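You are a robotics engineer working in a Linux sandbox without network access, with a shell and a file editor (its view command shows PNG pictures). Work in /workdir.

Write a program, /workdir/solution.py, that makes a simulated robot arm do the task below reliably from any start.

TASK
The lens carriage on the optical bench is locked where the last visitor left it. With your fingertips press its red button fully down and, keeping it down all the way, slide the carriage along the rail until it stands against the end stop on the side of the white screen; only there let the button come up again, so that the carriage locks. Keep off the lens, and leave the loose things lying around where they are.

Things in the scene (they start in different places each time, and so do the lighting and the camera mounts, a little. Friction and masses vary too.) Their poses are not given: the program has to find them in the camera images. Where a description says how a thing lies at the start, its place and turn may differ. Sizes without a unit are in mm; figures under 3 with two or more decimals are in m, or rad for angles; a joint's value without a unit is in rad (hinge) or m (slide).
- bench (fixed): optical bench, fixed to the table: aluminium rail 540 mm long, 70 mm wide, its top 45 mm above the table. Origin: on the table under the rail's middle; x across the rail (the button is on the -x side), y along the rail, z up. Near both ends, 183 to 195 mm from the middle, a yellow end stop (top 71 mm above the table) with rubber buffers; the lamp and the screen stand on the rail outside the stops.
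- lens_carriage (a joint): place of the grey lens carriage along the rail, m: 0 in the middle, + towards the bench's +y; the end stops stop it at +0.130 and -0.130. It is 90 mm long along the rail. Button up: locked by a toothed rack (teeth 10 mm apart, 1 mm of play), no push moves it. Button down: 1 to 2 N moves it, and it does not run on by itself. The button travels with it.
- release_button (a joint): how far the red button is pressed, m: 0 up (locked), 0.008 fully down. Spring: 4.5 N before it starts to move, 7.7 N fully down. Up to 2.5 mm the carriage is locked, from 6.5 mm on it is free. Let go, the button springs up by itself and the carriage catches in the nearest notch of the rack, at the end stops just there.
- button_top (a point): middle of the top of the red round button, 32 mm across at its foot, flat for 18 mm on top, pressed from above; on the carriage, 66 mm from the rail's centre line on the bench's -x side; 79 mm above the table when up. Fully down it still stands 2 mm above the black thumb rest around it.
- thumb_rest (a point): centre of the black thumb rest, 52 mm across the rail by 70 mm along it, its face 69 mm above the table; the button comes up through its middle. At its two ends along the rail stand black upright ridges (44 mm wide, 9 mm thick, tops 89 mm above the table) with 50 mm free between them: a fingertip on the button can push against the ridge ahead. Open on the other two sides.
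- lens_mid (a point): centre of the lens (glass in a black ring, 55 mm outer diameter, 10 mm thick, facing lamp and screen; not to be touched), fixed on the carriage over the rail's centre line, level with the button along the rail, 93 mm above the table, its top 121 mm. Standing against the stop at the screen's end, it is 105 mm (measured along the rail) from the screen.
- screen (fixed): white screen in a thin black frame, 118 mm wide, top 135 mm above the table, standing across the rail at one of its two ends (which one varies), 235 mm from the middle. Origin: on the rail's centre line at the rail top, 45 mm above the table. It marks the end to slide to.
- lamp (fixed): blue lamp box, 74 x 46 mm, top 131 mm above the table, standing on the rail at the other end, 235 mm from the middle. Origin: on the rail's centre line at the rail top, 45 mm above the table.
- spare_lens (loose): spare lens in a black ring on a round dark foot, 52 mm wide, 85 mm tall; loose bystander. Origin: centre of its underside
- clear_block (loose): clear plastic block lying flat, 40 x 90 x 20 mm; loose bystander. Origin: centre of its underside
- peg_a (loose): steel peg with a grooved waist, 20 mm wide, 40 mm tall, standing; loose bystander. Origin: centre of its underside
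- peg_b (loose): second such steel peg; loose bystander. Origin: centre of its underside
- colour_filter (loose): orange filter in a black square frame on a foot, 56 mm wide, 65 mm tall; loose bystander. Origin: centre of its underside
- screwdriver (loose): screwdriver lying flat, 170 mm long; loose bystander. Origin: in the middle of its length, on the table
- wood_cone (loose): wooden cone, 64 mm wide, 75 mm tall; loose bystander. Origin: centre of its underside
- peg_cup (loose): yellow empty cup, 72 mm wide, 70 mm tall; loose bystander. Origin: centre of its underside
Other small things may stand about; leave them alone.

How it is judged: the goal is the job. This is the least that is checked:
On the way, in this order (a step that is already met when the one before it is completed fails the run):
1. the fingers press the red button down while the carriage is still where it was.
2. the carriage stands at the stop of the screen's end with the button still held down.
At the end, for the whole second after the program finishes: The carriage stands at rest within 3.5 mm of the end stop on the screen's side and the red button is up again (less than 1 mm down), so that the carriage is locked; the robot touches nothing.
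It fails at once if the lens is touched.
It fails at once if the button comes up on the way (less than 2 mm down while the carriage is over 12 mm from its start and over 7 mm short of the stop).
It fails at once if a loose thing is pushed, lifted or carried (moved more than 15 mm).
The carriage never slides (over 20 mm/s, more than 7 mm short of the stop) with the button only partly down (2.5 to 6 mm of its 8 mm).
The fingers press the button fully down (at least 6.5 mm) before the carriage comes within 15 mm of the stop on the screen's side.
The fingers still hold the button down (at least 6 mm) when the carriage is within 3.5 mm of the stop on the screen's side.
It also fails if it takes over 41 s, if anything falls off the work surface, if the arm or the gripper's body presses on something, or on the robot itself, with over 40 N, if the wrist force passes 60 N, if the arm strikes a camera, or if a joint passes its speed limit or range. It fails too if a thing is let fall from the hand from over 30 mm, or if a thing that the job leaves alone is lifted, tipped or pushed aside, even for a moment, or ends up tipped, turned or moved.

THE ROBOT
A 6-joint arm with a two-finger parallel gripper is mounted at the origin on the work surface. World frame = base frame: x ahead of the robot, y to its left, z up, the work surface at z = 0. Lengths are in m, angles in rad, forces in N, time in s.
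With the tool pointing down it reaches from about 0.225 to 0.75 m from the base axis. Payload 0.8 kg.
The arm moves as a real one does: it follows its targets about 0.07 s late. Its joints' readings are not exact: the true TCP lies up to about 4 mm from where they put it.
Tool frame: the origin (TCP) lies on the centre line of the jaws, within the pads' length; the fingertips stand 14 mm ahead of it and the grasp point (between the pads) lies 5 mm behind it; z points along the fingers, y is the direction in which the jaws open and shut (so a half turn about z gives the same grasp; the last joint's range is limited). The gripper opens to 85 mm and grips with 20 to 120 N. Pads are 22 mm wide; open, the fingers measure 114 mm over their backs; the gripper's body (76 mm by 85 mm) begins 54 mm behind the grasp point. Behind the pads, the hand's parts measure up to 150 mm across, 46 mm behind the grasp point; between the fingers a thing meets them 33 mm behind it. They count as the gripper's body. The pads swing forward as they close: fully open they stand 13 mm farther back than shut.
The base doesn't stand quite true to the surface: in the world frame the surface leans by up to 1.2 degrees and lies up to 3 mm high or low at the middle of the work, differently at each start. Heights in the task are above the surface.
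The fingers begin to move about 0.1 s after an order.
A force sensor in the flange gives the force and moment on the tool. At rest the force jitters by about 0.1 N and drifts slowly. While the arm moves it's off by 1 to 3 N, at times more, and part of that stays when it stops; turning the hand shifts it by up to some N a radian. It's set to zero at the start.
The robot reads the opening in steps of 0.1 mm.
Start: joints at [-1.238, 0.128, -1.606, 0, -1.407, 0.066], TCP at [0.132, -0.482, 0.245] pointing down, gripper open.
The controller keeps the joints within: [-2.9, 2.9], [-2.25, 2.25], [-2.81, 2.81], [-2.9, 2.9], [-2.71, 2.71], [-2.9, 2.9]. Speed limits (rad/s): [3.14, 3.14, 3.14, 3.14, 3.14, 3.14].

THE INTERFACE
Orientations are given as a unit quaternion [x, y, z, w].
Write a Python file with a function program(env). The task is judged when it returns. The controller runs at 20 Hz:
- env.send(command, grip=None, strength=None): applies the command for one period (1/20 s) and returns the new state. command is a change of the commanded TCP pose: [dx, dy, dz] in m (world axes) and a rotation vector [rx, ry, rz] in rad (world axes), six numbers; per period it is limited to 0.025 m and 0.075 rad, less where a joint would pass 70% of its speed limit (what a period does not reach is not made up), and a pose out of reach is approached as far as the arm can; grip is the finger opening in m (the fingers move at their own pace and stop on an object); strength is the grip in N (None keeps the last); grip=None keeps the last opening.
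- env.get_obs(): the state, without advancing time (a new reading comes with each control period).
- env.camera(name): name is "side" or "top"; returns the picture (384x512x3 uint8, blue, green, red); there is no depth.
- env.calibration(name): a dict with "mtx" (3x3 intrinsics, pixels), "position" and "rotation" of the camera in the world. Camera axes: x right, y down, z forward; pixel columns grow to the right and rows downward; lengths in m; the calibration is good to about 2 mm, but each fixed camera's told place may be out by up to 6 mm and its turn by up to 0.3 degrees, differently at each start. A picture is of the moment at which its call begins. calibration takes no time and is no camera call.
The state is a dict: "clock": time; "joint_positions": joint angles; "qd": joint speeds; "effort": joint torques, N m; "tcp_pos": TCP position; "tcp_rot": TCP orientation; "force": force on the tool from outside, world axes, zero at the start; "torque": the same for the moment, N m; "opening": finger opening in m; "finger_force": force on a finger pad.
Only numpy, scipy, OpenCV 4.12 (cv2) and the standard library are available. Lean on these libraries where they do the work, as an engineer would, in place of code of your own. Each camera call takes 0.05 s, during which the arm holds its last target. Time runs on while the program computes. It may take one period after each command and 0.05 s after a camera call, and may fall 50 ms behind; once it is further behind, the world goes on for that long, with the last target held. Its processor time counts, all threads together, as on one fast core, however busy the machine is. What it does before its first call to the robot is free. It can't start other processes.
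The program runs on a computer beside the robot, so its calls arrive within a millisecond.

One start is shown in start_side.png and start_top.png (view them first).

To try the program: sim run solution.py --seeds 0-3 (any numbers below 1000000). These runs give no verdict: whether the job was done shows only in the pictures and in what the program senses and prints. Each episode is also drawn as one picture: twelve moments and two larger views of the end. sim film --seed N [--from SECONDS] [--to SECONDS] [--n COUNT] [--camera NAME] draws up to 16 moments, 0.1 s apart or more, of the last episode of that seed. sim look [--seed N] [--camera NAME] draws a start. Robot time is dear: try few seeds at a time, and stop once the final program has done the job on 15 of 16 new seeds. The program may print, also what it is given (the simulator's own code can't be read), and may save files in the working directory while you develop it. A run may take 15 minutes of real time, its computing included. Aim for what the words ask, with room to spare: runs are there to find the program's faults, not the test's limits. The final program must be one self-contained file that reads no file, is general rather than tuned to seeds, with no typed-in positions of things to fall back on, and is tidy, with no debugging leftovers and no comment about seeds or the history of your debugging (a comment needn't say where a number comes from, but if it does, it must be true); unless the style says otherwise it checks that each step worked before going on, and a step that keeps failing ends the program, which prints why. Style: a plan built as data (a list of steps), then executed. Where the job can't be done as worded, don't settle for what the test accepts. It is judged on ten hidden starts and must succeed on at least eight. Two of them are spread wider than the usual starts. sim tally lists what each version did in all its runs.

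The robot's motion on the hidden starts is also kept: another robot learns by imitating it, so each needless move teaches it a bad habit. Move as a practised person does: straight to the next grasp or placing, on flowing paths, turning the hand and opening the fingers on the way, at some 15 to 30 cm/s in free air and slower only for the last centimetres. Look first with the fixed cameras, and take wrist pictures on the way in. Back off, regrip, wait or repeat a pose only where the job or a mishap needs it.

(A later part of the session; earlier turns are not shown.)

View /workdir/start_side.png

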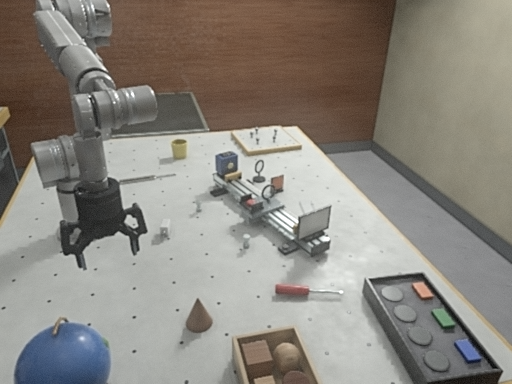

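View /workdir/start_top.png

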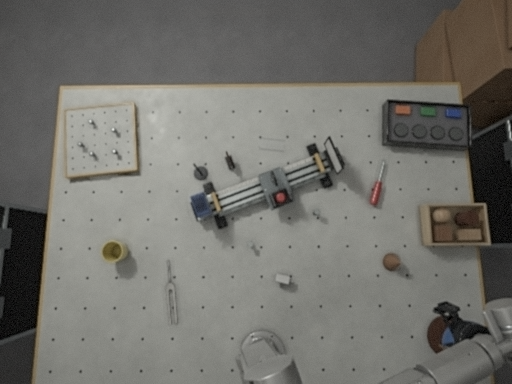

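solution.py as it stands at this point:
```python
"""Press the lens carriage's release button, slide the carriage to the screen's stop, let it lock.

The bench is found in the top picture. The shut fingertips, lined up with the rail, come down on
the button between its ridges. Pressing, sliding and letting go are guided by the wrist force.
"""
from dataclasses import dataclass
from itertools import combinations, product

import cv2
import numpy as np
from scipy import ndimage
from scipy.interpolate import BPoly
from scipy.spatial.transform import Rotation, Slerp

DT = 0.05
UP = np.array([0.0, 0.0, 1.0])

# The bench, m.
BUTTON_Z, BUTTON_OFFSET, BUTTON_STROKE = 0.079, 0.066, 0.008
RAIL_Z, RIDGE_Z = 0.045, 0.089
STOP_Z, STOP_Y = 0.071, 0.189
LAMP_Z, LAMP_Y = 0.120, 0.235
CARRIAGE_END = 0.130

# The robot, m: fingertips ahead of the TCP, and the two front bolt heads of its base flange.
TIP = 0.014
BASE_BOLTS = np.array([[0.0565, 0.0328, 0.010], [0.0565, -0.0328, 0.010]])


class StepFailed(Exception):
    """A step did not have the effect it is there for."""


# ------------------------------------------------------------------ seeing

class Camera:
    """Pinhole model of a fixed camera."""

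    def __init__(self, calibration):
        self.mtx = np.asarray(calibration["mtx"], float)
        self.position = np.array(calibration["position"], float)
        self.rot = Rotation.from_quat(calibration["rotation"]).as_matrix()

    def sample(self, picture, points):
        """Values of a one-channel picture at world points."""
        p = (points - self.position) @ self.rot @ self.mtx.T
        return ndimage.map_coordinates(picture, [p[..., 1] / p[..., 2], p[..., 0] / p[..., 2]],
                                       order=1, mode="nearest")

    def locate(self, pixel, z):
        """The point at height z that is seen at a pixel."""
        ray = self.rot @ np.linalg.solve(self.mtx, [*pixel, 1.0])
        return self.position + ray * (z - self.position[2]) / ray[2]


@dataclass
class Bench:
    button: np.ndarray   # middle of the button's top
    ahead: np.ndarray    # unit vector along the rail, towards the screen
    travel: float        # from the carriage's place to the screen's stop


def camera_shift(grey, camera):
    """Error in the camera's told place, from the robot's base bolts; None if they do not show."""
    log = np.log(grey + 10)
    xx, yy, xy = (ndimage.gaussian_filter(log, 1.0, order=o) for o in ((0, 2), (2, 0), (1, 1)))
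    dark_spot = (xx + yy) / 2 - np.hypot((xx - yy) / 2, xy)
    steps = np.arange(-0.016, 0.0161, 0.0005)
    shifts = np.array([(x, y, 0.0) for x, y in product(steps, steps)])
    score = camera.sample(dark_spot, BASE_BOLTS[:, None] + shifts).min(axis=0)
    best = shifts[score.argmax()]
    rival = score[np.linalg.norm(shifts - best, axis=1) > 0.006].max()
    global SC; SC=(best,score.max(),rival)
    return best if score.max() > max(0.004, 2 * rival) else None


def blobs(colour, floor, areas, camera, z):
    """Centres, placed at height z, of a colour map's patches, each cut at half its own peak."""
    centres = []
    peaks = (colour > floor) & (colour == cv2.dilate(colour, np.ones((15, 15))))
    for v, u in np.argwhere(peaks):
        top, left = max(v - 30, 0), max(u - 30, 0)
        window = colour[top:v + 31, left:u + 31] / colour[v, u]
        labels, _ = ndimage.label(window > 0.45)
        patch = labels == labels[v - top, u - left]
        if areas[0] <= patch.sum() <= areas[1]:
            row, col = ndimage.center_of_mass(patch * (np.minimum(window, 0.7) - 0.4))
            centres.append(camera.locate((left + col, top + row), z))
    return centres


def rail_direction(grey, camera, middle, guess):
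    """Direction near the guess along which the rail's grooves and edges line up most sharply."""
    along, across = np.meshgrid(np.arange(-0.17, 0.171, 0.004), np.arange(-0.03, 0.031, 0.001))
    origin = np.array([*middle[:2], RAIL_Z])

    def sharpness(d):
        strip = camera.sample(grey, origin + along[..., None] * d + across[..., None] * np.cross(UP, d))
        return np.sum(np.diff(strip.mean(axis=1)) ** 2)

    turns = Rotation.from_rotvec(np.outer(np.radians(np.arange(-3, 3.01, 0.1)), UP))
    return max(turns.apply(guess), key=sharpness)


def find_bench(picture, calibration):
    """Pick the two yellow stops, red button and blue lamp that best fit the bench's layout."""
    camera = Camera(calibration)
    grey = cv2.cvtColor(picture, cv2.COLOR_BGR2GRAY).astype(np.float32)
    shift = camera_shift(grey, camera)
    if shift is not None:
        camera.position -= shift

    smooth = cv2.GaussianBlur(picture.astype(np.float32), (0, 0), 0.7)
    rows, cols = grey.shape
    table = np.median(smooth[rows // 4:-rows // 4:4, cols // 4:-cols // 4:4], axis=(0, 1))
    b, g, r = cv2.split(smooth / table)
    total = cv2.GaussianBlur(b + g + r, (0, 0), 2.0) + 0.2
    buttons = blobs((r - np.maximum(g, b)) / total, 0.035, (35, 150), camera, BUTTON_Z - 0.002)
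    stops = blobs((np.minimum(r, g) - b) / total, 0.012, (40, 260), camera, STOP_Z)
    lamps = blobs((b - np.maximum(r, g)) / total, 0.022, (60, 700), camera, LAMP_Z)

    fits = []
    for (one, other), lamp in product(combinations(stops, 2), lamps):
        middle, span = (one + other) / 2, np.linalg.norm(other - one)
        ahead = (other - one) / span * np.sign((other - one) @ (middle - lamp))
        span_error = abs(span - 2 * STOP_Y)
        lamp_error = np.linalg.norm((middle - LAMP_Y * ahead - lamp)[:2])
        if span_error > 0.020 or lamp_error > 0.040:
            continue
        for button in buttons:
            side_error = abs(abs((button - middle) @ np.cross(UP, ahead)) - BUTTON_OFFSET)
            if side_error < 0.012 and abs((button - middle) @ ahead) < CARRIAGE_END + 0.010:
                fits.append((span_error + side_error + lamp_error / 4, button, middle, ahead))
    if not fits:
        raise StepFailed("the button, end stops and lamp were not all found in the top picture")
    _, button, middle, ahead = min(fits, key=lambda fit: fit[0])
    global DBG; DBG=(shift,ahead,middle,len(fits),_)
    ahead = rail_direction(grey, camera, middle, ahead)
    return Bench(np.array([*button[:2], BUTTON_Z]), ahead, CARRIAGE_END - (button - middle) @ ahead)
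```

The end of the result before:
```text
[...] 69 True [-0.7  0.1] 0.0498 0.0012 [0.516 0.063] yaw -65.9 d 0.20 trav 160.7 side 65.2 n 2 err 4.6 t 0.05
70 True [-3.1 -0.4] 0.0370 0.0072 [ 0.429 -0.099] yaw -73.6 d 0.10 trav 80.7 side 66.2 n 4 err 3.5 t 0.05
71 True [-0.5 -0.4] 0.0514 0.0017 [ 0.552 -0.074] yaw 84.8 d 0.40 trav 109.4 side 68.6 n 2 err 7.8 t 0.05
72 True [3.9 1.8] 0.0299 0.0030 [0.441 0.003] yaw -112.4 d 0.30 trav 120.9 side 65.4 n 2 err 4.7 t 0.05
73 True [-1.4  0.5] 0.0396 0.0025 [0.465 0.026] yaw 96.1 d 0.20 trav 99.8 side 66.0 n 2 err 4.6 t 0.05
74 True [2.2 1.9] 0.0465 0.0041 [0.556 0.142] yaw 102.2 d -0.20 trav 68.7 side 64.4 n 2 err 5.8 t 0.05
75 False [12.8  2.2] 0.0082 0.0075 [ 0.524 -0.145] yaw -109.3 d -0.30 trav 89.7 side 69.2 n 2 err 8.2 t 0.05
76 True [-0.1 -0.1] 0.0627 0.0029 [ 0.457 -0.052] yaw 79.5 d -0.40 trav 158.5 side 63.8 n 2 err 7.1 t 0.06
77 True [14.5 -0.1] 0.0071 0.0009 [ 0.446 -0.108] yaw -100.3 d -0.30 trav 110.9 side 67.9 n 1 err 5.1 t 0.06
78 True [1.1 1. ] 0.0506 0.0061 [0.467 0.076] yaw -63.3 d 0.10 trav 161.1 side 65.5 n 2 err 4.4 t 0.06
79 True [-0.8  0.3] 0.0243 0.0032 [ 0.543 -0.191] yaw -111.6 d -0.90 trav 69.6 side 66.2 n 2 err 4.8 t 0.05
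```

```bash
cd /workdir; sed -i '/global SC/d; /global DBG/d; s/max(0.004, 2 \* rival)/max(0.011, 1.5 * rival)/; s/0.0565, 0.0328/0.057, 0.033/; s/0.0565, -0.0328/0.057, -0.033/' solution.py
cp solution.py vision_part.py
cat > motion_part.py <<'E'


# ------------------------------------------------------------------ moving

class Arm:
    """The robot, with its commanded pose and a wrist force that can be zeroed."""

    def __init__(self, env):
        self.env = env
        self.obs = env.get_obs()
        self.target = np.array(self.obs["tcp_pos"])
        self.target_rot = Rotation.from_quat(self.obs["tcp_rot"])
        self.zero = np.zeros(3)

    @property
    def pos(self):
        return np.array(self.obs["tcp_pos"])

    @property
    def force(self):
        return self.obs["force"] - self.zero

    def go(self, pos, rot=None, **fingers):
        rot = self.target_rot if rot is None else rot
        turn = (rot * self.target_rot.inv()).as_rotvec()
        self.obs = self.env.send(np.r_[pos - self.target, turn], **fingers)
        self.target, self.target_rot = np.array(pos), rot

    def drift(self, velocity):
        self.go(self.target + velocity * DT)


def curve(controls, speed, start_speed=0.0, end_speed=0.0, accel=0.6):
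    """One point per control period along a Bezier curve, speeding up and slowing down evenly."""
    points = BPoly(np.array(controls)[:, None], [0, 1])(np.linspace(0, 1, 400))
    ds = np.linalg.norm(np.diff(points, axis=0), axis=1)
    s = np.cumsum(ds) - ds / 2
    v = np.sqrt(np.minimum(start_speed ** 2 + 2 * accel * s, end_speed ** 2 + 2 * accel * (ds.sum() - s)))
    t = np.r_[0, np.cumsum(ds / np.minimum(v, speed))]
    ticks = np.linspace(0, t[-1], int(np.ceil(t[-1] / DT)) + 1)[1:]
    return np.column_stack([np.interp(ticks, t, axis) for axis in points.T])


def program(env):
    bench = find_bench(env.camera("top"), env.calibration("top"))
    print(bench)
    arm = Arm(env)
    start, r0 = arm.target, arm.target_rot
    hover = np.array([*bench.button[:2], RIDGE_Z + 0.016 + TIP])
    above = np.array([*hover[:2], start[2]])
    swing = Rotation.from_rotvec(UP * (np.arctan2(hover[1], hover[0]) - np.arctan2(start[1], start[0])))
    y = bench.ahead * np.sign(bench.ahead @ (swing * r0).apply([0, 1, 0]))
    r1 = Rotation.from_matrix(np.column_stack([np.cross(y, -UP), y, -UP]))
    turn = Slerp([0, 1], Rotation.concatenate([r0, r1]))
    span = np.linalg.norm(above - start)
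    for p in curve([start, start + .4 * (above - start), above, hover], .28, end_speed=.03):
        arm.go(p, turn(min(1, np.linalg.norm((p - start)[:2]) / span)), grip=0.0, strength=60)
    for i in range(100):
        f = arm.force[2]
        arm.drift(-UP * (0.02 if f < 3 else 0.008))
        if f > 16: break
    for i in range(8): arm.drift(UP*0)
    a = bench.ahead; s0 = arm.pos @ a
    for i in range(200):
        left = bench.travel - (arm.pos @ a - s0)
        v = min(.08, .015*(i+1), max(.01, 2*(left-.008)))
        arm.drift(a * v + UP * np.clip(0.0005 * (arm.force[2] - 16), -.01, .01))
        if left < .015 and -arm.force @ a > 9 or left < -.02: break
    for i in range(6): arm.drift(UP*0)
    for i in range(20): arm.drift(UP*.02)
    for i in range(8): arm.drift(UP*.08)
E
cat > wrap.py <<'E'


_program = program
def program(env):
    import pickle, hashlib
    class W:
        log=[]; tag='x'; bench=None
        def send(s,c,**k):
            o=env.send(c,**k); s.log.append((np.array(c),o)); return o
        def camera(s,n):
            im=env.camera(n)
            if s.tag=='x': s.tag=hashlib.md5(im.tobytes()).hexdigest()[:6]; s.im=im
            return im
        def __getattr__(s,n): return getattr(env,n)
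    w=W()
    try: _program(w)
    finally:
        pickle.dump(dict(log=w.log,im=w.im,cal=env.calibration('top'),end=(env.camera('top'),env.camera('side'),env.calibration('side'))),open(f'logs/{w.tag}.pkl','wb')); print('log',w.tag)
E
cat > show.py <<'E'
import sys,pickle,numpy as np,solution as S
d=pickle.load(open(f'logs/{sys.argv[1]}.pkl','rb'));b=S.find_bench(d['im'],d['cal']);a=b.ahead;M=np.array([a,np.cross(S.UP,a),S.UP])
cmd=np.array(d['log'][0][1]['tcp_pos'])
t0=float(sys.argv[2]) if len(sys.argv)>2 else 0
print('travel',b.travel)
for c,o in d['log']:
    cmd=cmd+c[:3]
    if o['clock']>=t0: print('%.2f'%o['clock'],'cmd %7.1f %6.1f %6.1f'%tuple(M@(cmd-b.button-S.UP*S.TIP)*1e3),' pos %7.1f %6.1f %6.1f'%tuple(M@(o['tcp_pos']-b.button-S.UP*S.TIP)*1e3),' F %5.1f %5.1f %5.1f'%tuple(M@o['force']),' T %5.2f %5.2f %5.2f'%tuple(M@o['torque']),'%.1f'%(o['opening']*1e3))
E
mkdir -p logs; cat vision_part.py motion_part.py wrap.py > dev.py; sim run dev.py --seeds 0
```

```text
seed 0: ran (11.45 s, 0.05 s of it while the program computed)
  peaks (forces smoothed over 0.04 s; joint_speed as a share of its limit): {'wrist_N': 24.38, 'joint_speed': 0.21}
  printed:
    Bench(button=array([ 0.45005829, -0.10591984,  0.079     ]), ahead=array([-0.13785334, -0.99045265,  0.        ]), travel=np.float64(0.06992629084059843))
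    log 1109e7
seed 0 drawn, picture: /workdir/pics/film_5_0.png
1 run
```

```bash
cd /workdir; cp vision_part.py solution.py; python3 show.py 1109e7 | awk 'NR<45&&NR%3==1||NR>=45'
```

View /workdir/pics/film_5_0.png

```text
travel 0.06992629084059843
0.25 cmd   409.0 -258.8  151.7  pos   413.8 -261.8  151.7  F   0.7  -0.6  -0.2  T -0.04 -0.05 -0.00 79.8
0.40 cmd   390.5 -247.1  151.6  pos   399.5 -252.9  151.8  F   0.9  -1.9   0.6  T -0.05 -0.06 -0.01 59.0
0.55 cmd   360.7 -228.2  151.5  pos   374.0 -236.6  152.1  F   0.3  -2.0  -1.6  T -0.07 -0.03  0.01 36.1
0.70 cmd   325.5 -205.9  151.0  pos   339.4 -214.8  151.9  F   0.7  -3.5  -0.1  T -0.08 -0.03 -0.00 12.3
0.85 cmd   290.2 -183.6  150.1  pos   303.9 -192.3  151.3  F   1.8  -2.6   0.2  T -0.10 -0.02  0.01 0.0
1.00 cmd   255.0 -161.3  148.4  pos   268.6 -170.1  149.9  F   0.6  -4.0  -1.0  T -0.14 -0.03  0.02 0.0
1.15 cmd   219.7 -139.0  145.8  pos   233.4 -147.8  147.8  F   1.1  -4.2  -0.1  T -0.17 -0.05  0.03 0.0
1.30 cmd   184.6 -116.8  142.0  pos   198.2 -125.6  144.6  F   2.0  -7.0  -0.3  T -0.19 -0.04  0.03 0.0
1.45 cmd   149.6  -94.7  136.7  pos   163.2 -103.5  140.4  F   3.5  -6.5  -0.1  T -0.22 -0.07  0.04 0.0
1.60 cmd   115.0  -72.7  129.1  pos   128.4  -81.5  134.1  F   1.5  -7.1   0.2  T -0.24 -0.08  0.04 0.0
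1.75 cmd    80.9  -51.1  118.5  pos    93.8  -60.5  123.9  F   2.3  -7.9  -0.6  T -0.27 -0.10  0.06 0.0
1.90 cmd    48.2  -30.5  102.8  pos    60.4  -39.3  110.7  F   4.2  -7.5   0.3  T -0.28 -0.15  0.06 0.0
2.05 cmd    19.4  -12.3   79.1  pos    29.6  -19.7   90.9  F   4.1  -6.9   0.7  T -0.26 -0.13  0.07 0.0
2.20 cmd     3.9   -2.4   51.6  pos     7.4   -4.9   63.9  F   4.6  -9.7   0.1  T -0.29 -0.10  0.07 0.0
2.30 cmd     0.7   -0.4   37.2  pos     1.1   -1.3   46.5  F   3.7  -8.9   0.2  T -0.29 -0.13  0.07 0.0
2.35 cmd     0.2   -0.1   32.0  pos    -0.1   -0.8   39.4  F   5.0  -8.5  -0.7  T -0.28 -0.15  0.07 0.0
2.40 cmd     0.0    0.0   28.3  pos    -0.5   -0.5   33.8  F   4.7  -8.8  -0.9  T -0.30 -0.16  0.08 0.0
2.45 cmd     0.0    0.0   26.0  pos    -0.5   -0.4   29.7  F   4.4  -9.1  -0.6  T -0.30 -0.16  0.08 0.0
2.50 cmd     0.0    0.0   25.0  pos    -0.5   -0.3   27.1  F   5.3  -9.0  -0.6  T -0.29 -0.18  0.07 0.0
2.55 cmd     0.0    0.0   24.0  pos    -0.5   -0.2   25.9  F   5.2  -8.8  -0.2  T -0.30 -0.17  0.06 0.0
2.60 cmd     0.0    0.0   23.0  pos    -0.4    0.1   25.3  F   5.1  -8.8   0.3  T -0.30 -0.16  0.07 0.0
2.65 cmd     0.0    0.0   22.0  pos    -0.3    0.4   24.6  F   5.0  -8.3   0.1  T -0.29 -0.16  0.07 0.0
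2.70 cmd     0.0    0.0   21.0  pos    -0.1    0.5   23.7  F   4.7  -8.9  -0.2  T -0.30 -0.18  0.06 0.0
2.75 cmd     0.0    0.0   20.0  pos     0.0    0.5   22.6  F   4.9  -9.1  -0.1  T -0.31 -0.18  0.07 0.0
2.80 cmd     0.0    0.0   19.0  pos     0.1    0.4   21.4  F   5.1  -8.4  -0.2  T -0.30 -0.18  0.07 0.0
2.85 cmd     0.0    0.0   18.0  pos     0.2    0.3   20.2  F   5.6  -8.9   0.4  T -0.31 -0.18  0.07 0.0
2.90 cmd     0.0    0.0   17.0  pos     0.2    0.2   19.1  F   5.3  -8.3   0.3  T -0.30 -0.17  0.08 0.0
2.95 cmd     0.0    0.0   16.0  pos     0.2    0.2   18.0  F   4.8  -8.5   0.4  T -0.30 -0.17  0.07 0.0
3.00 cmd     0.0    0.0   15.0  pos     0.3    0.2   16.9  F   5.7  -8.7   0.2  T -0.30 -0.16  0.08 0.0
3.05 cmd     0.0    0.0   14.0  pos     0.3    0.2   15.9  F   5.2  -8.3   0.2  T -0.28 -0.16  0.06 0.0
3.10 cmd     0.0    0.0   13.0  pos     0.3    0.1   14.8  F   4.5  -8.4   0.3  T -0.28 -0.17  0.07 0.0
3.15 cmd     0.0    0.0   12.0  pos     0.3    0.2   13.8  F   5.3  -8.5  -0.4  T -0.29 -0.17  0.06 0.0
3.20 cmd     0.0    0.0   11.0  pos     0.3    0.1   12.8  F   5.5  -9.0   0.3  T -0.30 -0.17  0.07 0.0
3.25 cmd     0.0    0.0   10.0  pos     0.3    0.2   11.8  F   5.3  -8.6   0.7  T -0.30 -0.16  0.07 0.0
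3.30 cmd     0.0    0.0    9.0  pos     0.3    0.2   10.8  F   5.1  -8.8   0.0  T -0.31 -0.17  0.07 0.0
3.35 cmd     0.0    0.0    8.0  pos     0.3    0.2    9.8  F   5.5  -8.9   0.6  T -0.31 -0.17  0.06 0.0
3.40 cmd     0.0    0.0    7.0  pos     0.3    0.1    8.8  F   5.3  -9.2   0.5  T -0.32 -0.17  0.07 0.0
3.45 cmd     0.0    0.0    6.0  pos     0.3    0.1    7.8  F   5.1  -9.2   0.5  T -0.30 -0.15  0.07 0.0
3.50 cmd     0.0    0.0    5.0  pos     0.3    0.1    6.8  F   4.5  -8.9   0.1  T -0.30 -0.15  0.07 0.0
3.55 cmd     0.0    0.0    4.0  pos     0.3    0.1    5.8  F   5.2  -8.8  -0.0  T -0.32 -0.16  0.07 0.0
3.60 cmd     0.0    0.0    3.0  pos     0.3    0.1    4.8  F   5.1  -9.3  -0.4  T -0.31 -0.18  0.07 0.0
3.65 cmd     0.0    0.0    2.0  pos     0.3    0.1    3.8  F   5.1  -9.0  -0.2  T -0.31 -0.18  0.06 0.0
3.70 cmd     0.0    0.0    1.0  pos     0.3    0.2    2.9  F   4.9 -10.2   4.6  T -0.57 -0.12  0.08 0.0
3.75 cmd     0.0    0.0    0.6  pos     0.4    0.2    2.2  F   4.8 -10.3   3.7  T -0.59 -0.11  0.08 0.0
3.80 cmd     0.0    0.0    0.2  pos     0.4    0.2    1.7  F   5.1 -10.5   4.7  T -0.63 -0.12  0.08 0.0
3.85 cmd     0.0    0.0   -0.2  pos     0.4    0.2    1.3  F   5.1 -10.8   5.0  T -0.67 -0.13  0.07 0.0
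3.90 cmd     0.0    0.0   -0.6  pos     0.4    0.2    0.9  F   5.4 -10.7   4.7  T -0.68 -0.13  0.08 0.0
3.95 cmd     0.0    0.0   -1.0  pos     0.4    0.2    0.5  F   4.8 -11.1   5.1  T -0.71 -0.13  0.07 0.0
4.00 cmd     0.0    0.0   -1.4  pos     0.4    0.2    0.0  F   4.6 -11.6   5.3  T -0.71 -0.11  0.08 0.0
4.05 cmd     0.0    0.0   -1.8  pos     0.4    0.2   -0.4  F   4.8 -11.1   5.4  T -0.72 -0.11  0.08 0.0
4.10 cmd     0.0    0.0   -2.2  pos     0.4    0.2   -0.7  F   5.0 -11.1   5.7  T -0.72 -0.12  0.08 0.0
4.15 cmd     0.0    0.0   -2.6  pos     0.4    0.2   -1.1  F   4.6 -11.4   6.0  T -0.74 -0.11  0.08 0.0
4.20 cmd     0.0    0.0   -3.0  pos     0.4    0.2   -1.5  F   4.7 -11.1   6.3  T -0.74 -0.11  0.09 0.0
4.25 cmd     0.0    0.0   -3.4  pos     0.4    0.2   -1.9  F   4.9 -10.9   6.4  T -0.74 -0.11  0.07 0.0
4.30 cmd     0.0    0.0   -3.8  pos     0.4    0.2   -2.3  F   4.9 -11.0   6.3  T -0.75 -0.13  0.07 0.0
4.35 cmd     0.0    0.0   -4.2  pos     0.4    0.2   -2.6  F   5.3 -11.3   6.1  T -0.78 -0.13  0.07 0.0
4.40 cmd     0.0    0.0   -4.6  pos     0.4    0.2   -3.0  F   4.9 -11.9   6.5  T -0.80 -0.12  0.08 0.0
4.45 cmd     0.0    0.0   -5.0  pos     0.4    0.2   -3.4  F   4.8 -11.4   6.4  T -0.79 -0.13  0.07 0.0
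4.50 cmd     0.0    0.0   -5.4  pos     0.4    0.2   -3.8  F   5.0 -11.3   7.0  T -0.82 -0.12  0.07 0.0
4.55 cmd     0.0    0.0   -5.8  pos     0.4    0.2   -4.2  F   4.7 -11.4   7.2  T -0.83 -0.11  0.08 0.0
4.60 cmd     0.0    0.0   -6.2  pos     0.4    0.2   -4.5  F   4.8 -11.5   7.3  T -0.83 -0.13  0.08 0.0
4.65 cmd     0.0    0.0   -6.6  pos     0.4    0.2   -4.9  F   4.9 -11.7   7.3  T -0.84 -0.13  0.08 0.0
4.70 cmd     0.0    0.0   -7.0  pos     0.5    0.3   -5.0  F   4.9 -13.8  13.9  T -1.18 -0.11  0.08 0.0
4.75 cmd     0.0    0.0   -7.4  pos     0.6    0.2   -5.1  F   5.4 -14.0  15.2  T -1.28 -0.12  0.07 0.0
4.80 cmd     0.0    0.0   -7.8  pos     0.6    0.3   -5.1  F   5.0 -15.0  17.5  T -1.48 -0.12  0.07 0.0
4.85 cmd     0.0    0.0   -8.2  pos     0.7    0.3   -5.1  F   5.5 -16.1  20.3  T -1.69 -0.13  0.08 0.0
4.90 cmd     0.0    0.0   -8.2  pos     0.8    0.3   -5.2  F   5.0 -16.8  22.3  T -1.84 -0.13  0.08 0.0
4.95 cmd     0.0    0.0   -8.2  pos     0.9    0.3   -5.2  F   4.9 -16.9  22.2  T -1.85 -0.14  0.08 0.0
5.00 cmd     0.0    0.0   -8.2  pos     0.9    0.3   -5.1  F   5.0 -17.1  22.4  T -1.84 -0.14  0.08 0.0
5.05 cmd     0.0    0.0   -8.2  pos     0.9    0.3   -5.2  F   5.2 -17.3  22.4  T -1.85 -0.15  0.07 0.0
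5.10 cmd     0.0    0.0   -8.2  pos     0.9    0.3   -5.2  F   5.2 -17.0  22.1  T -1.85 -0.15  0.08 0.0
5.15 cmd     0.0    0.0   -8.2  pos     0.9    0.3   -5.2  F   5.1 -17.2  22.1  T -1.84 -0.14  0.08 0.0
5.20 cmd     0.0    0.0   -8.2  pos     0.9    0.3   -5.2  F   5.1 -17.2  21.9  T -1.85 -0.14  0.07 0.0
5.25 cmd     0.0    0.0   -8.2  pos     0.9    0.3   -5.1  F   5.6 -17.2  22.2  T -1.85 -0.14  0.07 0.0
5.30 cmd     0.8    0.0   -8.0  pos     0.9    0.3   -5.2  F   4.5 -16.7  21.8  T -1.83 -0.09  0.08 0.0
5.35 cmd     2.3    0.0   -7.9  pos     1.4    0.3   -5.1  F   3.9 -15.9  22.0  T -1.66 -0.03  0.07 0.0
5.40 cmd     4.5    0.0   -7.7  pos     2.6    0.3   -5.1  F   3.6 -15.6  18.7  T -1.53  0.02  0.07 0.0
5.45 cmd     7.5    0.0   -7.7  pos     4.5    0.3   -5.1  F   3.7 -14.9  18.7  T -1.41  0.07  0.07 0.0
5.50 cmd    11.3    0.0   -7.6  pos     7.3    0.3   -5.2  F   3.7 -14.8  17.2  T -1.34  0.12  0.07 0.0
5.55 cmd    15.3    0.0   -7.6  pos    10.8    0.3   -5.2  F   2.9 -14.3  18.2  T -1.35  0.14  0.07 0.0
5.60 cmd    19.3    0.0   -7.5  pos    14.8    0.3   -5.2  F   3.4 -14.6  17.2  T -1.34  0.14  0.06 0.0
5.65 cmd    23.3    0.0   -7.5  pos    18.9    0.3   -5.3  F   3.6 -14.8  17.1  T -1.33  0.12  0.07 0.0
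5.70 cmd    27.3    0.0   -7.5  pos    22.9    0.4   -5.3  F   3.7 -14.2  16.3  T -1.30  0.10  0.07 0.0
5.75 cmd    31.2    0.0   -7.5  pos    27.0    0.4   -5.4  F   3.8 -13.9  16.2  T -1.33  0.13  0.06 0.0
5.80 cmd    34.8    0.0   -7.5  pos    31.1    0.4   -5.4  F   3.7 -13.9  15.7  T -1.31  0.09  0.07 0.0
5.85 cmd    38.0    0.0   -7.5  pos    34.8    0.4   -5.4  F   4.0 -13.6  15.1  T -1.26  0.06  0.07 0.0
5.90 cmd    40.8    0.0   -7.5  pos    38.2    0.4   -5.5  F   5.1 -13.7  15.9  T -1.24  0.01  0.07 0.0
5.95 cmd    43.3    0.0   -7.5  pos    41.1    0.4   -5.5  F   4.1 -12.7  15.3  T -1.21  0.01  0.07 0.0
6.00 cmd    45.4    0.0   -7.5  pos    43.7    0.4   -5.5  F   3.5 -12.7  15.2  T -1.19 -0.00  0.07 0.0
6.05 cmd    47.3    0.0   -7.5  pos    46.0    0.5   -5.5  F   4.3 -13.6  15.0  T -1.18 -0.01  0.07 0.0
6.10 cmd    49.0    0.0   -7.6  pos    47.9    0.5   -5.6  F   3.5 -13.3  14.9  T -1.17 -0.02  0.09 0.0
6.15 cmd    50.5    0.0   -7.6  pos    49.7    0.5   -5.6  F   4.2 -13.2  15.0  T -1.16 -0.04  0.07 0.0
6.20 cmd    51.8    0.0   -7.6  pos    51.2    0.5   -5.6  F   4.4 -13.1  15.1  T -1.15 -0.04  0.07 0.0
6.25 cmd    53.0    0.0   -7.6  pos    52.6    0.5   -5.6  F   4.6 -13.7  14.9  T -1.17 -0.07  0.07 0.0
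6.30 cmd    54.0    0.0   -7.7  pos    53.8    0.5   -5.6  F   4.7 -13.7  15.0  T -1.18 -0.05  0.07 0.0
6.35 cmd    54.9    0.0   -7.7  pos    54.8    0.5   -5.6  F   4.3 -13.4  15.5  T -1.17 -0.06  0.06 0.0
6.40 cmd    55.7    0.0   -7.7  pos    55.8    0.5   -5.7  F   4.7 -13.4  14.9  T -1.17 -0.08  0.07 0.0
6.45 cmd    56.4    0.0   -7.7  pos    56.6    0.5   -5.7  F   4.3 -13.6  15.1  T -1.18 -0.08  0.08 0.0
6.50 cmd    57.0    0.0   -7.7  pos    57.3    0.5   -5.7  F   4.5 -13.7  15.3  T -1.18 -0.11  0.07 0.0
6.55 cmd    57.6    0.0   -7.8  pos    57.9    0.5   -5.7  F   4.9 -13.8  15.2  T -1.20 -0.08  0.07 0.0
6.60 cmd    58.1    0.0   -7.8  pos    58.5    0.5   -5.7  F   4.8 -13.6  15.5  T -1.21 -0.09  0.07 0.0
6.65 cmd    58.6    0.0   -7.8  pos    59.0    0.5   -5.7  F   4.6 -13.5  15.2  T -1.20 -0.09  0.07 0.0
6.70 cmd    59.1    0.0   -7.8  pos    59.5    0.5   -5.7  F   4.2 -13.2  15.6  T -1.20 -0.07  0.08 0.0
6.75 cmd    59.6    0.0   -7.8  pos    60.0    0.5   -5.7  F   4.2 -13.5  15.8  T -1.21 -0.08  0.07 0.0
6.80 cmd    60.1    0.0   -7.8  pos    60.5    0.5   -5.7  F   4.4 -14.0  15.6  T -1.22 -0.09  0.08 0.0
6.85 cmd    60.6    0.0   -7.8  pos    61.0    0.5   -5.7  F   4.4 -13.3  15.6  T -1.21 -0.08  0.07 0.0
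6.90 cmd    61.1    0.0   -7.9  pos    61.5    0.5   -5.7  F   4.7 -14.0  16.3  T -1.22 -0.08  0.08 0.0
6.95 cmd    61.6    0.0   -7.8  pos    62.0    0.5   -5.7  F   4.4 -13.9  15.9  T -1.22 -0.08  0.07 0.0
7.00 cmd    62.1    0.0   -7.8  pos    62.5    0.6   -5.7  F   4.1 -13.8  15.3  T -1.20 -0.09  0.07 0.0
7.05 cmd    62.6    0.0   -7.9  pos    63.0    0.5   -5.7  F   4.9 -13.5  15.5  T -1.20 -0.09  0.07 0.0
7.10 cmd    63.1    0.0   -7.9  pos    63.5    0.5   -5.8  F   4.1 -13.7  15.6  T -1.21 -0.07  0.08 0.0
7.15 cmd    63.6    0.0   -7.9  pos    64.0    0.5   -5.7  F   4.4 -13.8  15.7  T -1.21 -0.09  0.07 0.0
7.20 cmd    64.1    0.0   -7.9  pos    64.5    0.5   -5.7  F   4.0 -13.6  15.4  T -1.20 -0.09  0.06 0.0
7.25 cmd    64.6    0.0   -7.9  pos    65.0    0.5   -5.8  F   4.4 -13.5  14.9  T -1.19 -0.09  0.07 0.0
7.30 cmd    65.1    0.0   -7.9  pos    65.5    0.5   -5.8  F   4.6 -13.3  15.3  T -1.21 -0.11  0.06 0.0
7.35 cmd    65.6    0.0   -8.0  pos    66.0    0.5   -5.8  F   4.3 -13.2  16.0  T -1.22 -0.09  0.08 0.0
7.40 cmd    66.1    0.0   -8.0  pos    66.5    0.6   -5.8  F   4.7 -13.5  16.0  T -1.22 -0.10  0.07 0.0
7.45 cmd    66.6    0.0   -8.0  pos    67.0    0.6   -5.8  F   4.7 -13.2  15.5  T -1.21 -0.10  0.05 0.0
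7.50 cmd    67.1    0.0   -8.0  pos    67.5    0.6   -5.8  F   4.7 -13.2  15.7  T -1.19 -0.08  0.06 0.0
7.55 cmd    67.6    0.0   -8.0  pos    68.0    0.6   -5.8  F   4.2 -13.2  15.8  T -1.20 -0.09  0.07 0.0
7.60 cmd    68.1    0.0   -8.0  pos    68.5    0.6   -5.8  F   4.3 -13.3  15.5  T -1.20 -0.08  0.07 0.0
7.65 cmd    68.6    0.0   -8.0  pos    69.0    0.6   -5.8  F   4.6 -13.3  15.6  T -1.21 -0.08  0.08 0.0
7.70 cmd    69.1    0.0   -8.0  pos    69.5    0.6   -5.8  F   4.3 -13.4  15.5  T -1.21 -0.08  0.07 0.0
7.75 cmd    69.6    0.0   -8.0  pos    70.0    0.6   -5.8  F   4.2 -13.6  15.4  T -1.20 -0.08  0.08 0.0
7.80 cmd    70.1    0.0   -8.0  pos    70.5    0.6   -5.8  F   3.9 -13.2  15.6  T -1.21 -0.07  0.07 0.0
7.85 cmd    70.6    0.0   -8.0  pos    70.8    0.6   -5.8  F   1.0 -13.3  16.6  T -1.18  0.60  0.08 0.0
7.90 cmd    71.1    0.0   -8.0  pos    70.8    0.6   -5.8  F   0.2 -13.6  16.7  T -1.22  0.69  0.08 0.0
7.95 cmd    71.6    0.0   -8.0  pos    70.9    0.6   -5.8  F  -0.9 -13.4  17.1  T -1.23  0.92  0.08 0.0
8.00 cmd    72.1    0.0   -8.0  pos    70.9    0.6   -5.8  F  -2.1 -13.7  17.5  T -1.24  1.18  0.08 0.0
8.05 cmd    72.6    0.0   -7.9  pos    71.0    0.6   -5.8  F  -3.5 -13.5  17.3  T -1.24  1.37  0.06 0.0
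8.10 cmd    73.1    0.0   -7.9  pos    71.0    0.6   -5.8  F  -4.8 -13.3  18.1  T -1.24  1.63  0.08 0.0
8.15 cmd    73.6    0.0   -7.9  pos    71.1    0.6   -5.8  F  -5.7 -13.7  18.1  T -1.25  1.83  0.09 0.0
8.20 cmd    74.1    0.0   -7.8  pos    71.2    0.6   -5.8  F  -6.5 -13.5  18.0  T -1.25  2.06  0.09 0.0
8.25 cmd    74.6    0.0   -7.8  pos    71.2    0.6   -5.8  F  -7.3 -13.7  18.5  T -1.25  2.26  0.08 0.0
8.30 cmd    75.1    0.0   -7.7  pos    71.3    0.6   -5.8  F  -8.8 -13.5  18.2  T -1.25  2.50  0.10 0.0
8.35 cmd    75.6    0.0   -7.6  pos    71.4    0.6   -5.8  F  -9.5 -13.9  18.8  T -1.23  2.72  0.08 0.0
8.40 cmd    75.6    0.0   -7.6  pos    71.4    0.6   -5.8  F -10.3 -13.8  18.5  T -1.25  2.87  0.09 0.0
8.45 cmd    75.6    0.0   -7.6  pos    71.4    0.6   -5.8  F -10.6 -13.8  18.9  T -1.25  2.82  0.10 0.0
8.50 cmd    75.6    0.0   -7.6  pos    71.4    0.6   -5.8  F -10.6 -13.6  18.6  T -1.25  2.84  0.10 0.0
8.55 cmd    75.6    0.0   -7.6  pos    71.4    0.6   -5.8  F -10.4 -14.1  18.5  T -1.25  2.83  0.09 0.0
8.60 cmd    75.6    0.0   -7.6  pos    71.4    0.6   -5.8  F -10.4 -13.9  18.8  T -1.25  2.83  0.10 0.0
8.65 cmd    75.6    0.0   -7.6  pos    71.4    0.6   -5.9  F -10.2 -13.7  18.5  T -1.25  2.84  0.08 0.0
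8.70 cmd    75.6    0.0   -6.6  pos    71.4    0.6   -5.9  F -10.3 -13.3  18.0  T -1.17  2.80  0.08 0.0
8.75 cmd    75.6    0.0   -5.6  pos    71.6    0.7   -5.8  F  -4.3 -10.1  10.0  T -0.56  1.57  0.08 0.0
8.80 cmd    75.6    0.0   -4.6  pos    72.8    0.7   -5.5  F  -1.4  -8.7   6.8  T -0.31  1.05  0.07 0.0
8.85 cmd    75.6    0.0   -3.6  pos    73.4    0.7   -5.0  F  -1.3  -9.0   6.3  T -0.28  1.01  0.08 0.0
8.90 cmd    75.6    0.0   -2.6  pos    73.7    0.7   -4.1  F  -0.6  -8.7   5.9  T -0.23  0.94  0.08 0.0
8.95 cmd    75.6    0.0   -1.6  pos    73.8    0.7   -3.1  F   0.1  -9.4   5.7  T -0.23  0.87  0.08 0.0
9.00 cmd    75.6    0.0   -0.6  pos    73.9    0.7   -2.1  F   0.5  -8.6   5.7  T -0.21  0.80  0.07 0.0
9.05 cmd    75.6    0.0    0.4  pos    74.0    0.6   -1.2  F   1.1  -8.7   4.7  T -0.20  0.71  0.07 0.0
9.10 cmd    75.6    0.0    1.4  pos    74.2    0.6   -0.2  F   0.8  -8.5   4.4  T -0.17  0.66  0.08 0.0
9.15 cmd    75.6    0.0    2.4  pos    74.3    0.6    0.7  F   1.0  -7.8   4.2  T -0.14  0.61  0.07 0.0
9.20 cmd    75.6    0.0    3.4  pos    74.5    0.5    1.8  F   1.9  -7.6   3.6  T -0.08  0.51  0.07 0.0
9.25 cmd    75.6    0.0    4.4  pos    75.1    0.1    2.7  F   5.3  -8.9  -0.4  T -0.31 -0.19  0.07 0.0
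9.30 cmd    75.6    0.0    5.4  pos    75.9   -0.6    3.5  F   5.3  -8.6  -0.6  T -0.29 -0.18  0.08 0.0
9.35 cmd    75.6    0.0    6.4  pos    76.2   -0.9    4.3  F   4.9  -8.2  -0.8  T -0.29 -0.17  0.07 0.0
9.40 cmd    75.6    0.0    7.4  pos    76.3   -0.8    5.5  F   5.2  -9.0  -0.5  T -0.31 -0.18  0.07 0.0
9.45 cmd    75.6    0.0    8.4  pos    76.4   -0.6    6.8  F   5.0  -8.9  -0.4  T -0.30 -0.17  0.06 0.0
9.50 cmd    75.6    0.0    9.4  pos    76.4   -0.4    8.1  F   5.0  -9.0  -0.8  T -0.30 -0.17  0.07 0.0
9.55 cmd    75.6    0.0   10.4  pos    76.5   -0.3    9.3  F   5.1  -8.8  -0.6  T -0.31 -0.17  0.08 0.0
9.60 cmd    75.6    0.0   11.4  pos    76.4   -0.2   10.5  F   5.4  -8.5   0.2  T -0.31 -0.17  0.07 0.0
9.65 cmd    75.6    0.0   12.4  pos    76.4   -0.1   11.6  F   5.9  -8.7  -0.2  T -0.30 -0.18  0.07 0.0
9.70 cmd    75.6    0.0   16.4  pos    76.4   -0.1   12.8  F   5.4  -8.7  -1.3  T -0.29 -0.19  0.08 0.0
9.75 cmd    75.6    0.0   20.4  pos    76.2   -0.5   15.4  F   5.7  -9.0  -1.2  T -0.30 -0.18  0.07 0.0
9.80 cmd    75.6    0.0   24.4  pos    76.2   -0.6   19.5  F   4.7  -8.8  -0.5  T -0.30 -0.16  0.07 0.0
9.85 cmd    75.6    0.0   28.4  pos    76.3   -0.2   24.1  F   5.0  -8.8   0.1  T -0.29 -0.17  0.07 0.0
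9.90 cmd    75.6    0.0   32.4  pos    76.3    0.2   28.6  F   4.7  -9.5  -0.7  T -0.30 -0.17  0.07 0.0
9.95 cmd    75.6    0.0   36.4  pos    76.4    0.3   32.8  F   4.9  -9.0  -0.8  T -0.29 -0.18  0.06 0.0
10.00 cmd    75.6    0.0   40.4  pos    76.3    0.2   36.8  F   4.5  -9.0  -1.1  T -0.30 -0.17  0.07 0.0
10.05 cmd    75.6    0.0   44.4  pos    76.3    0.2   40.7  F   4.2  -9.1  -0.8  T -0.30 -0.16  0.08 0.0
```

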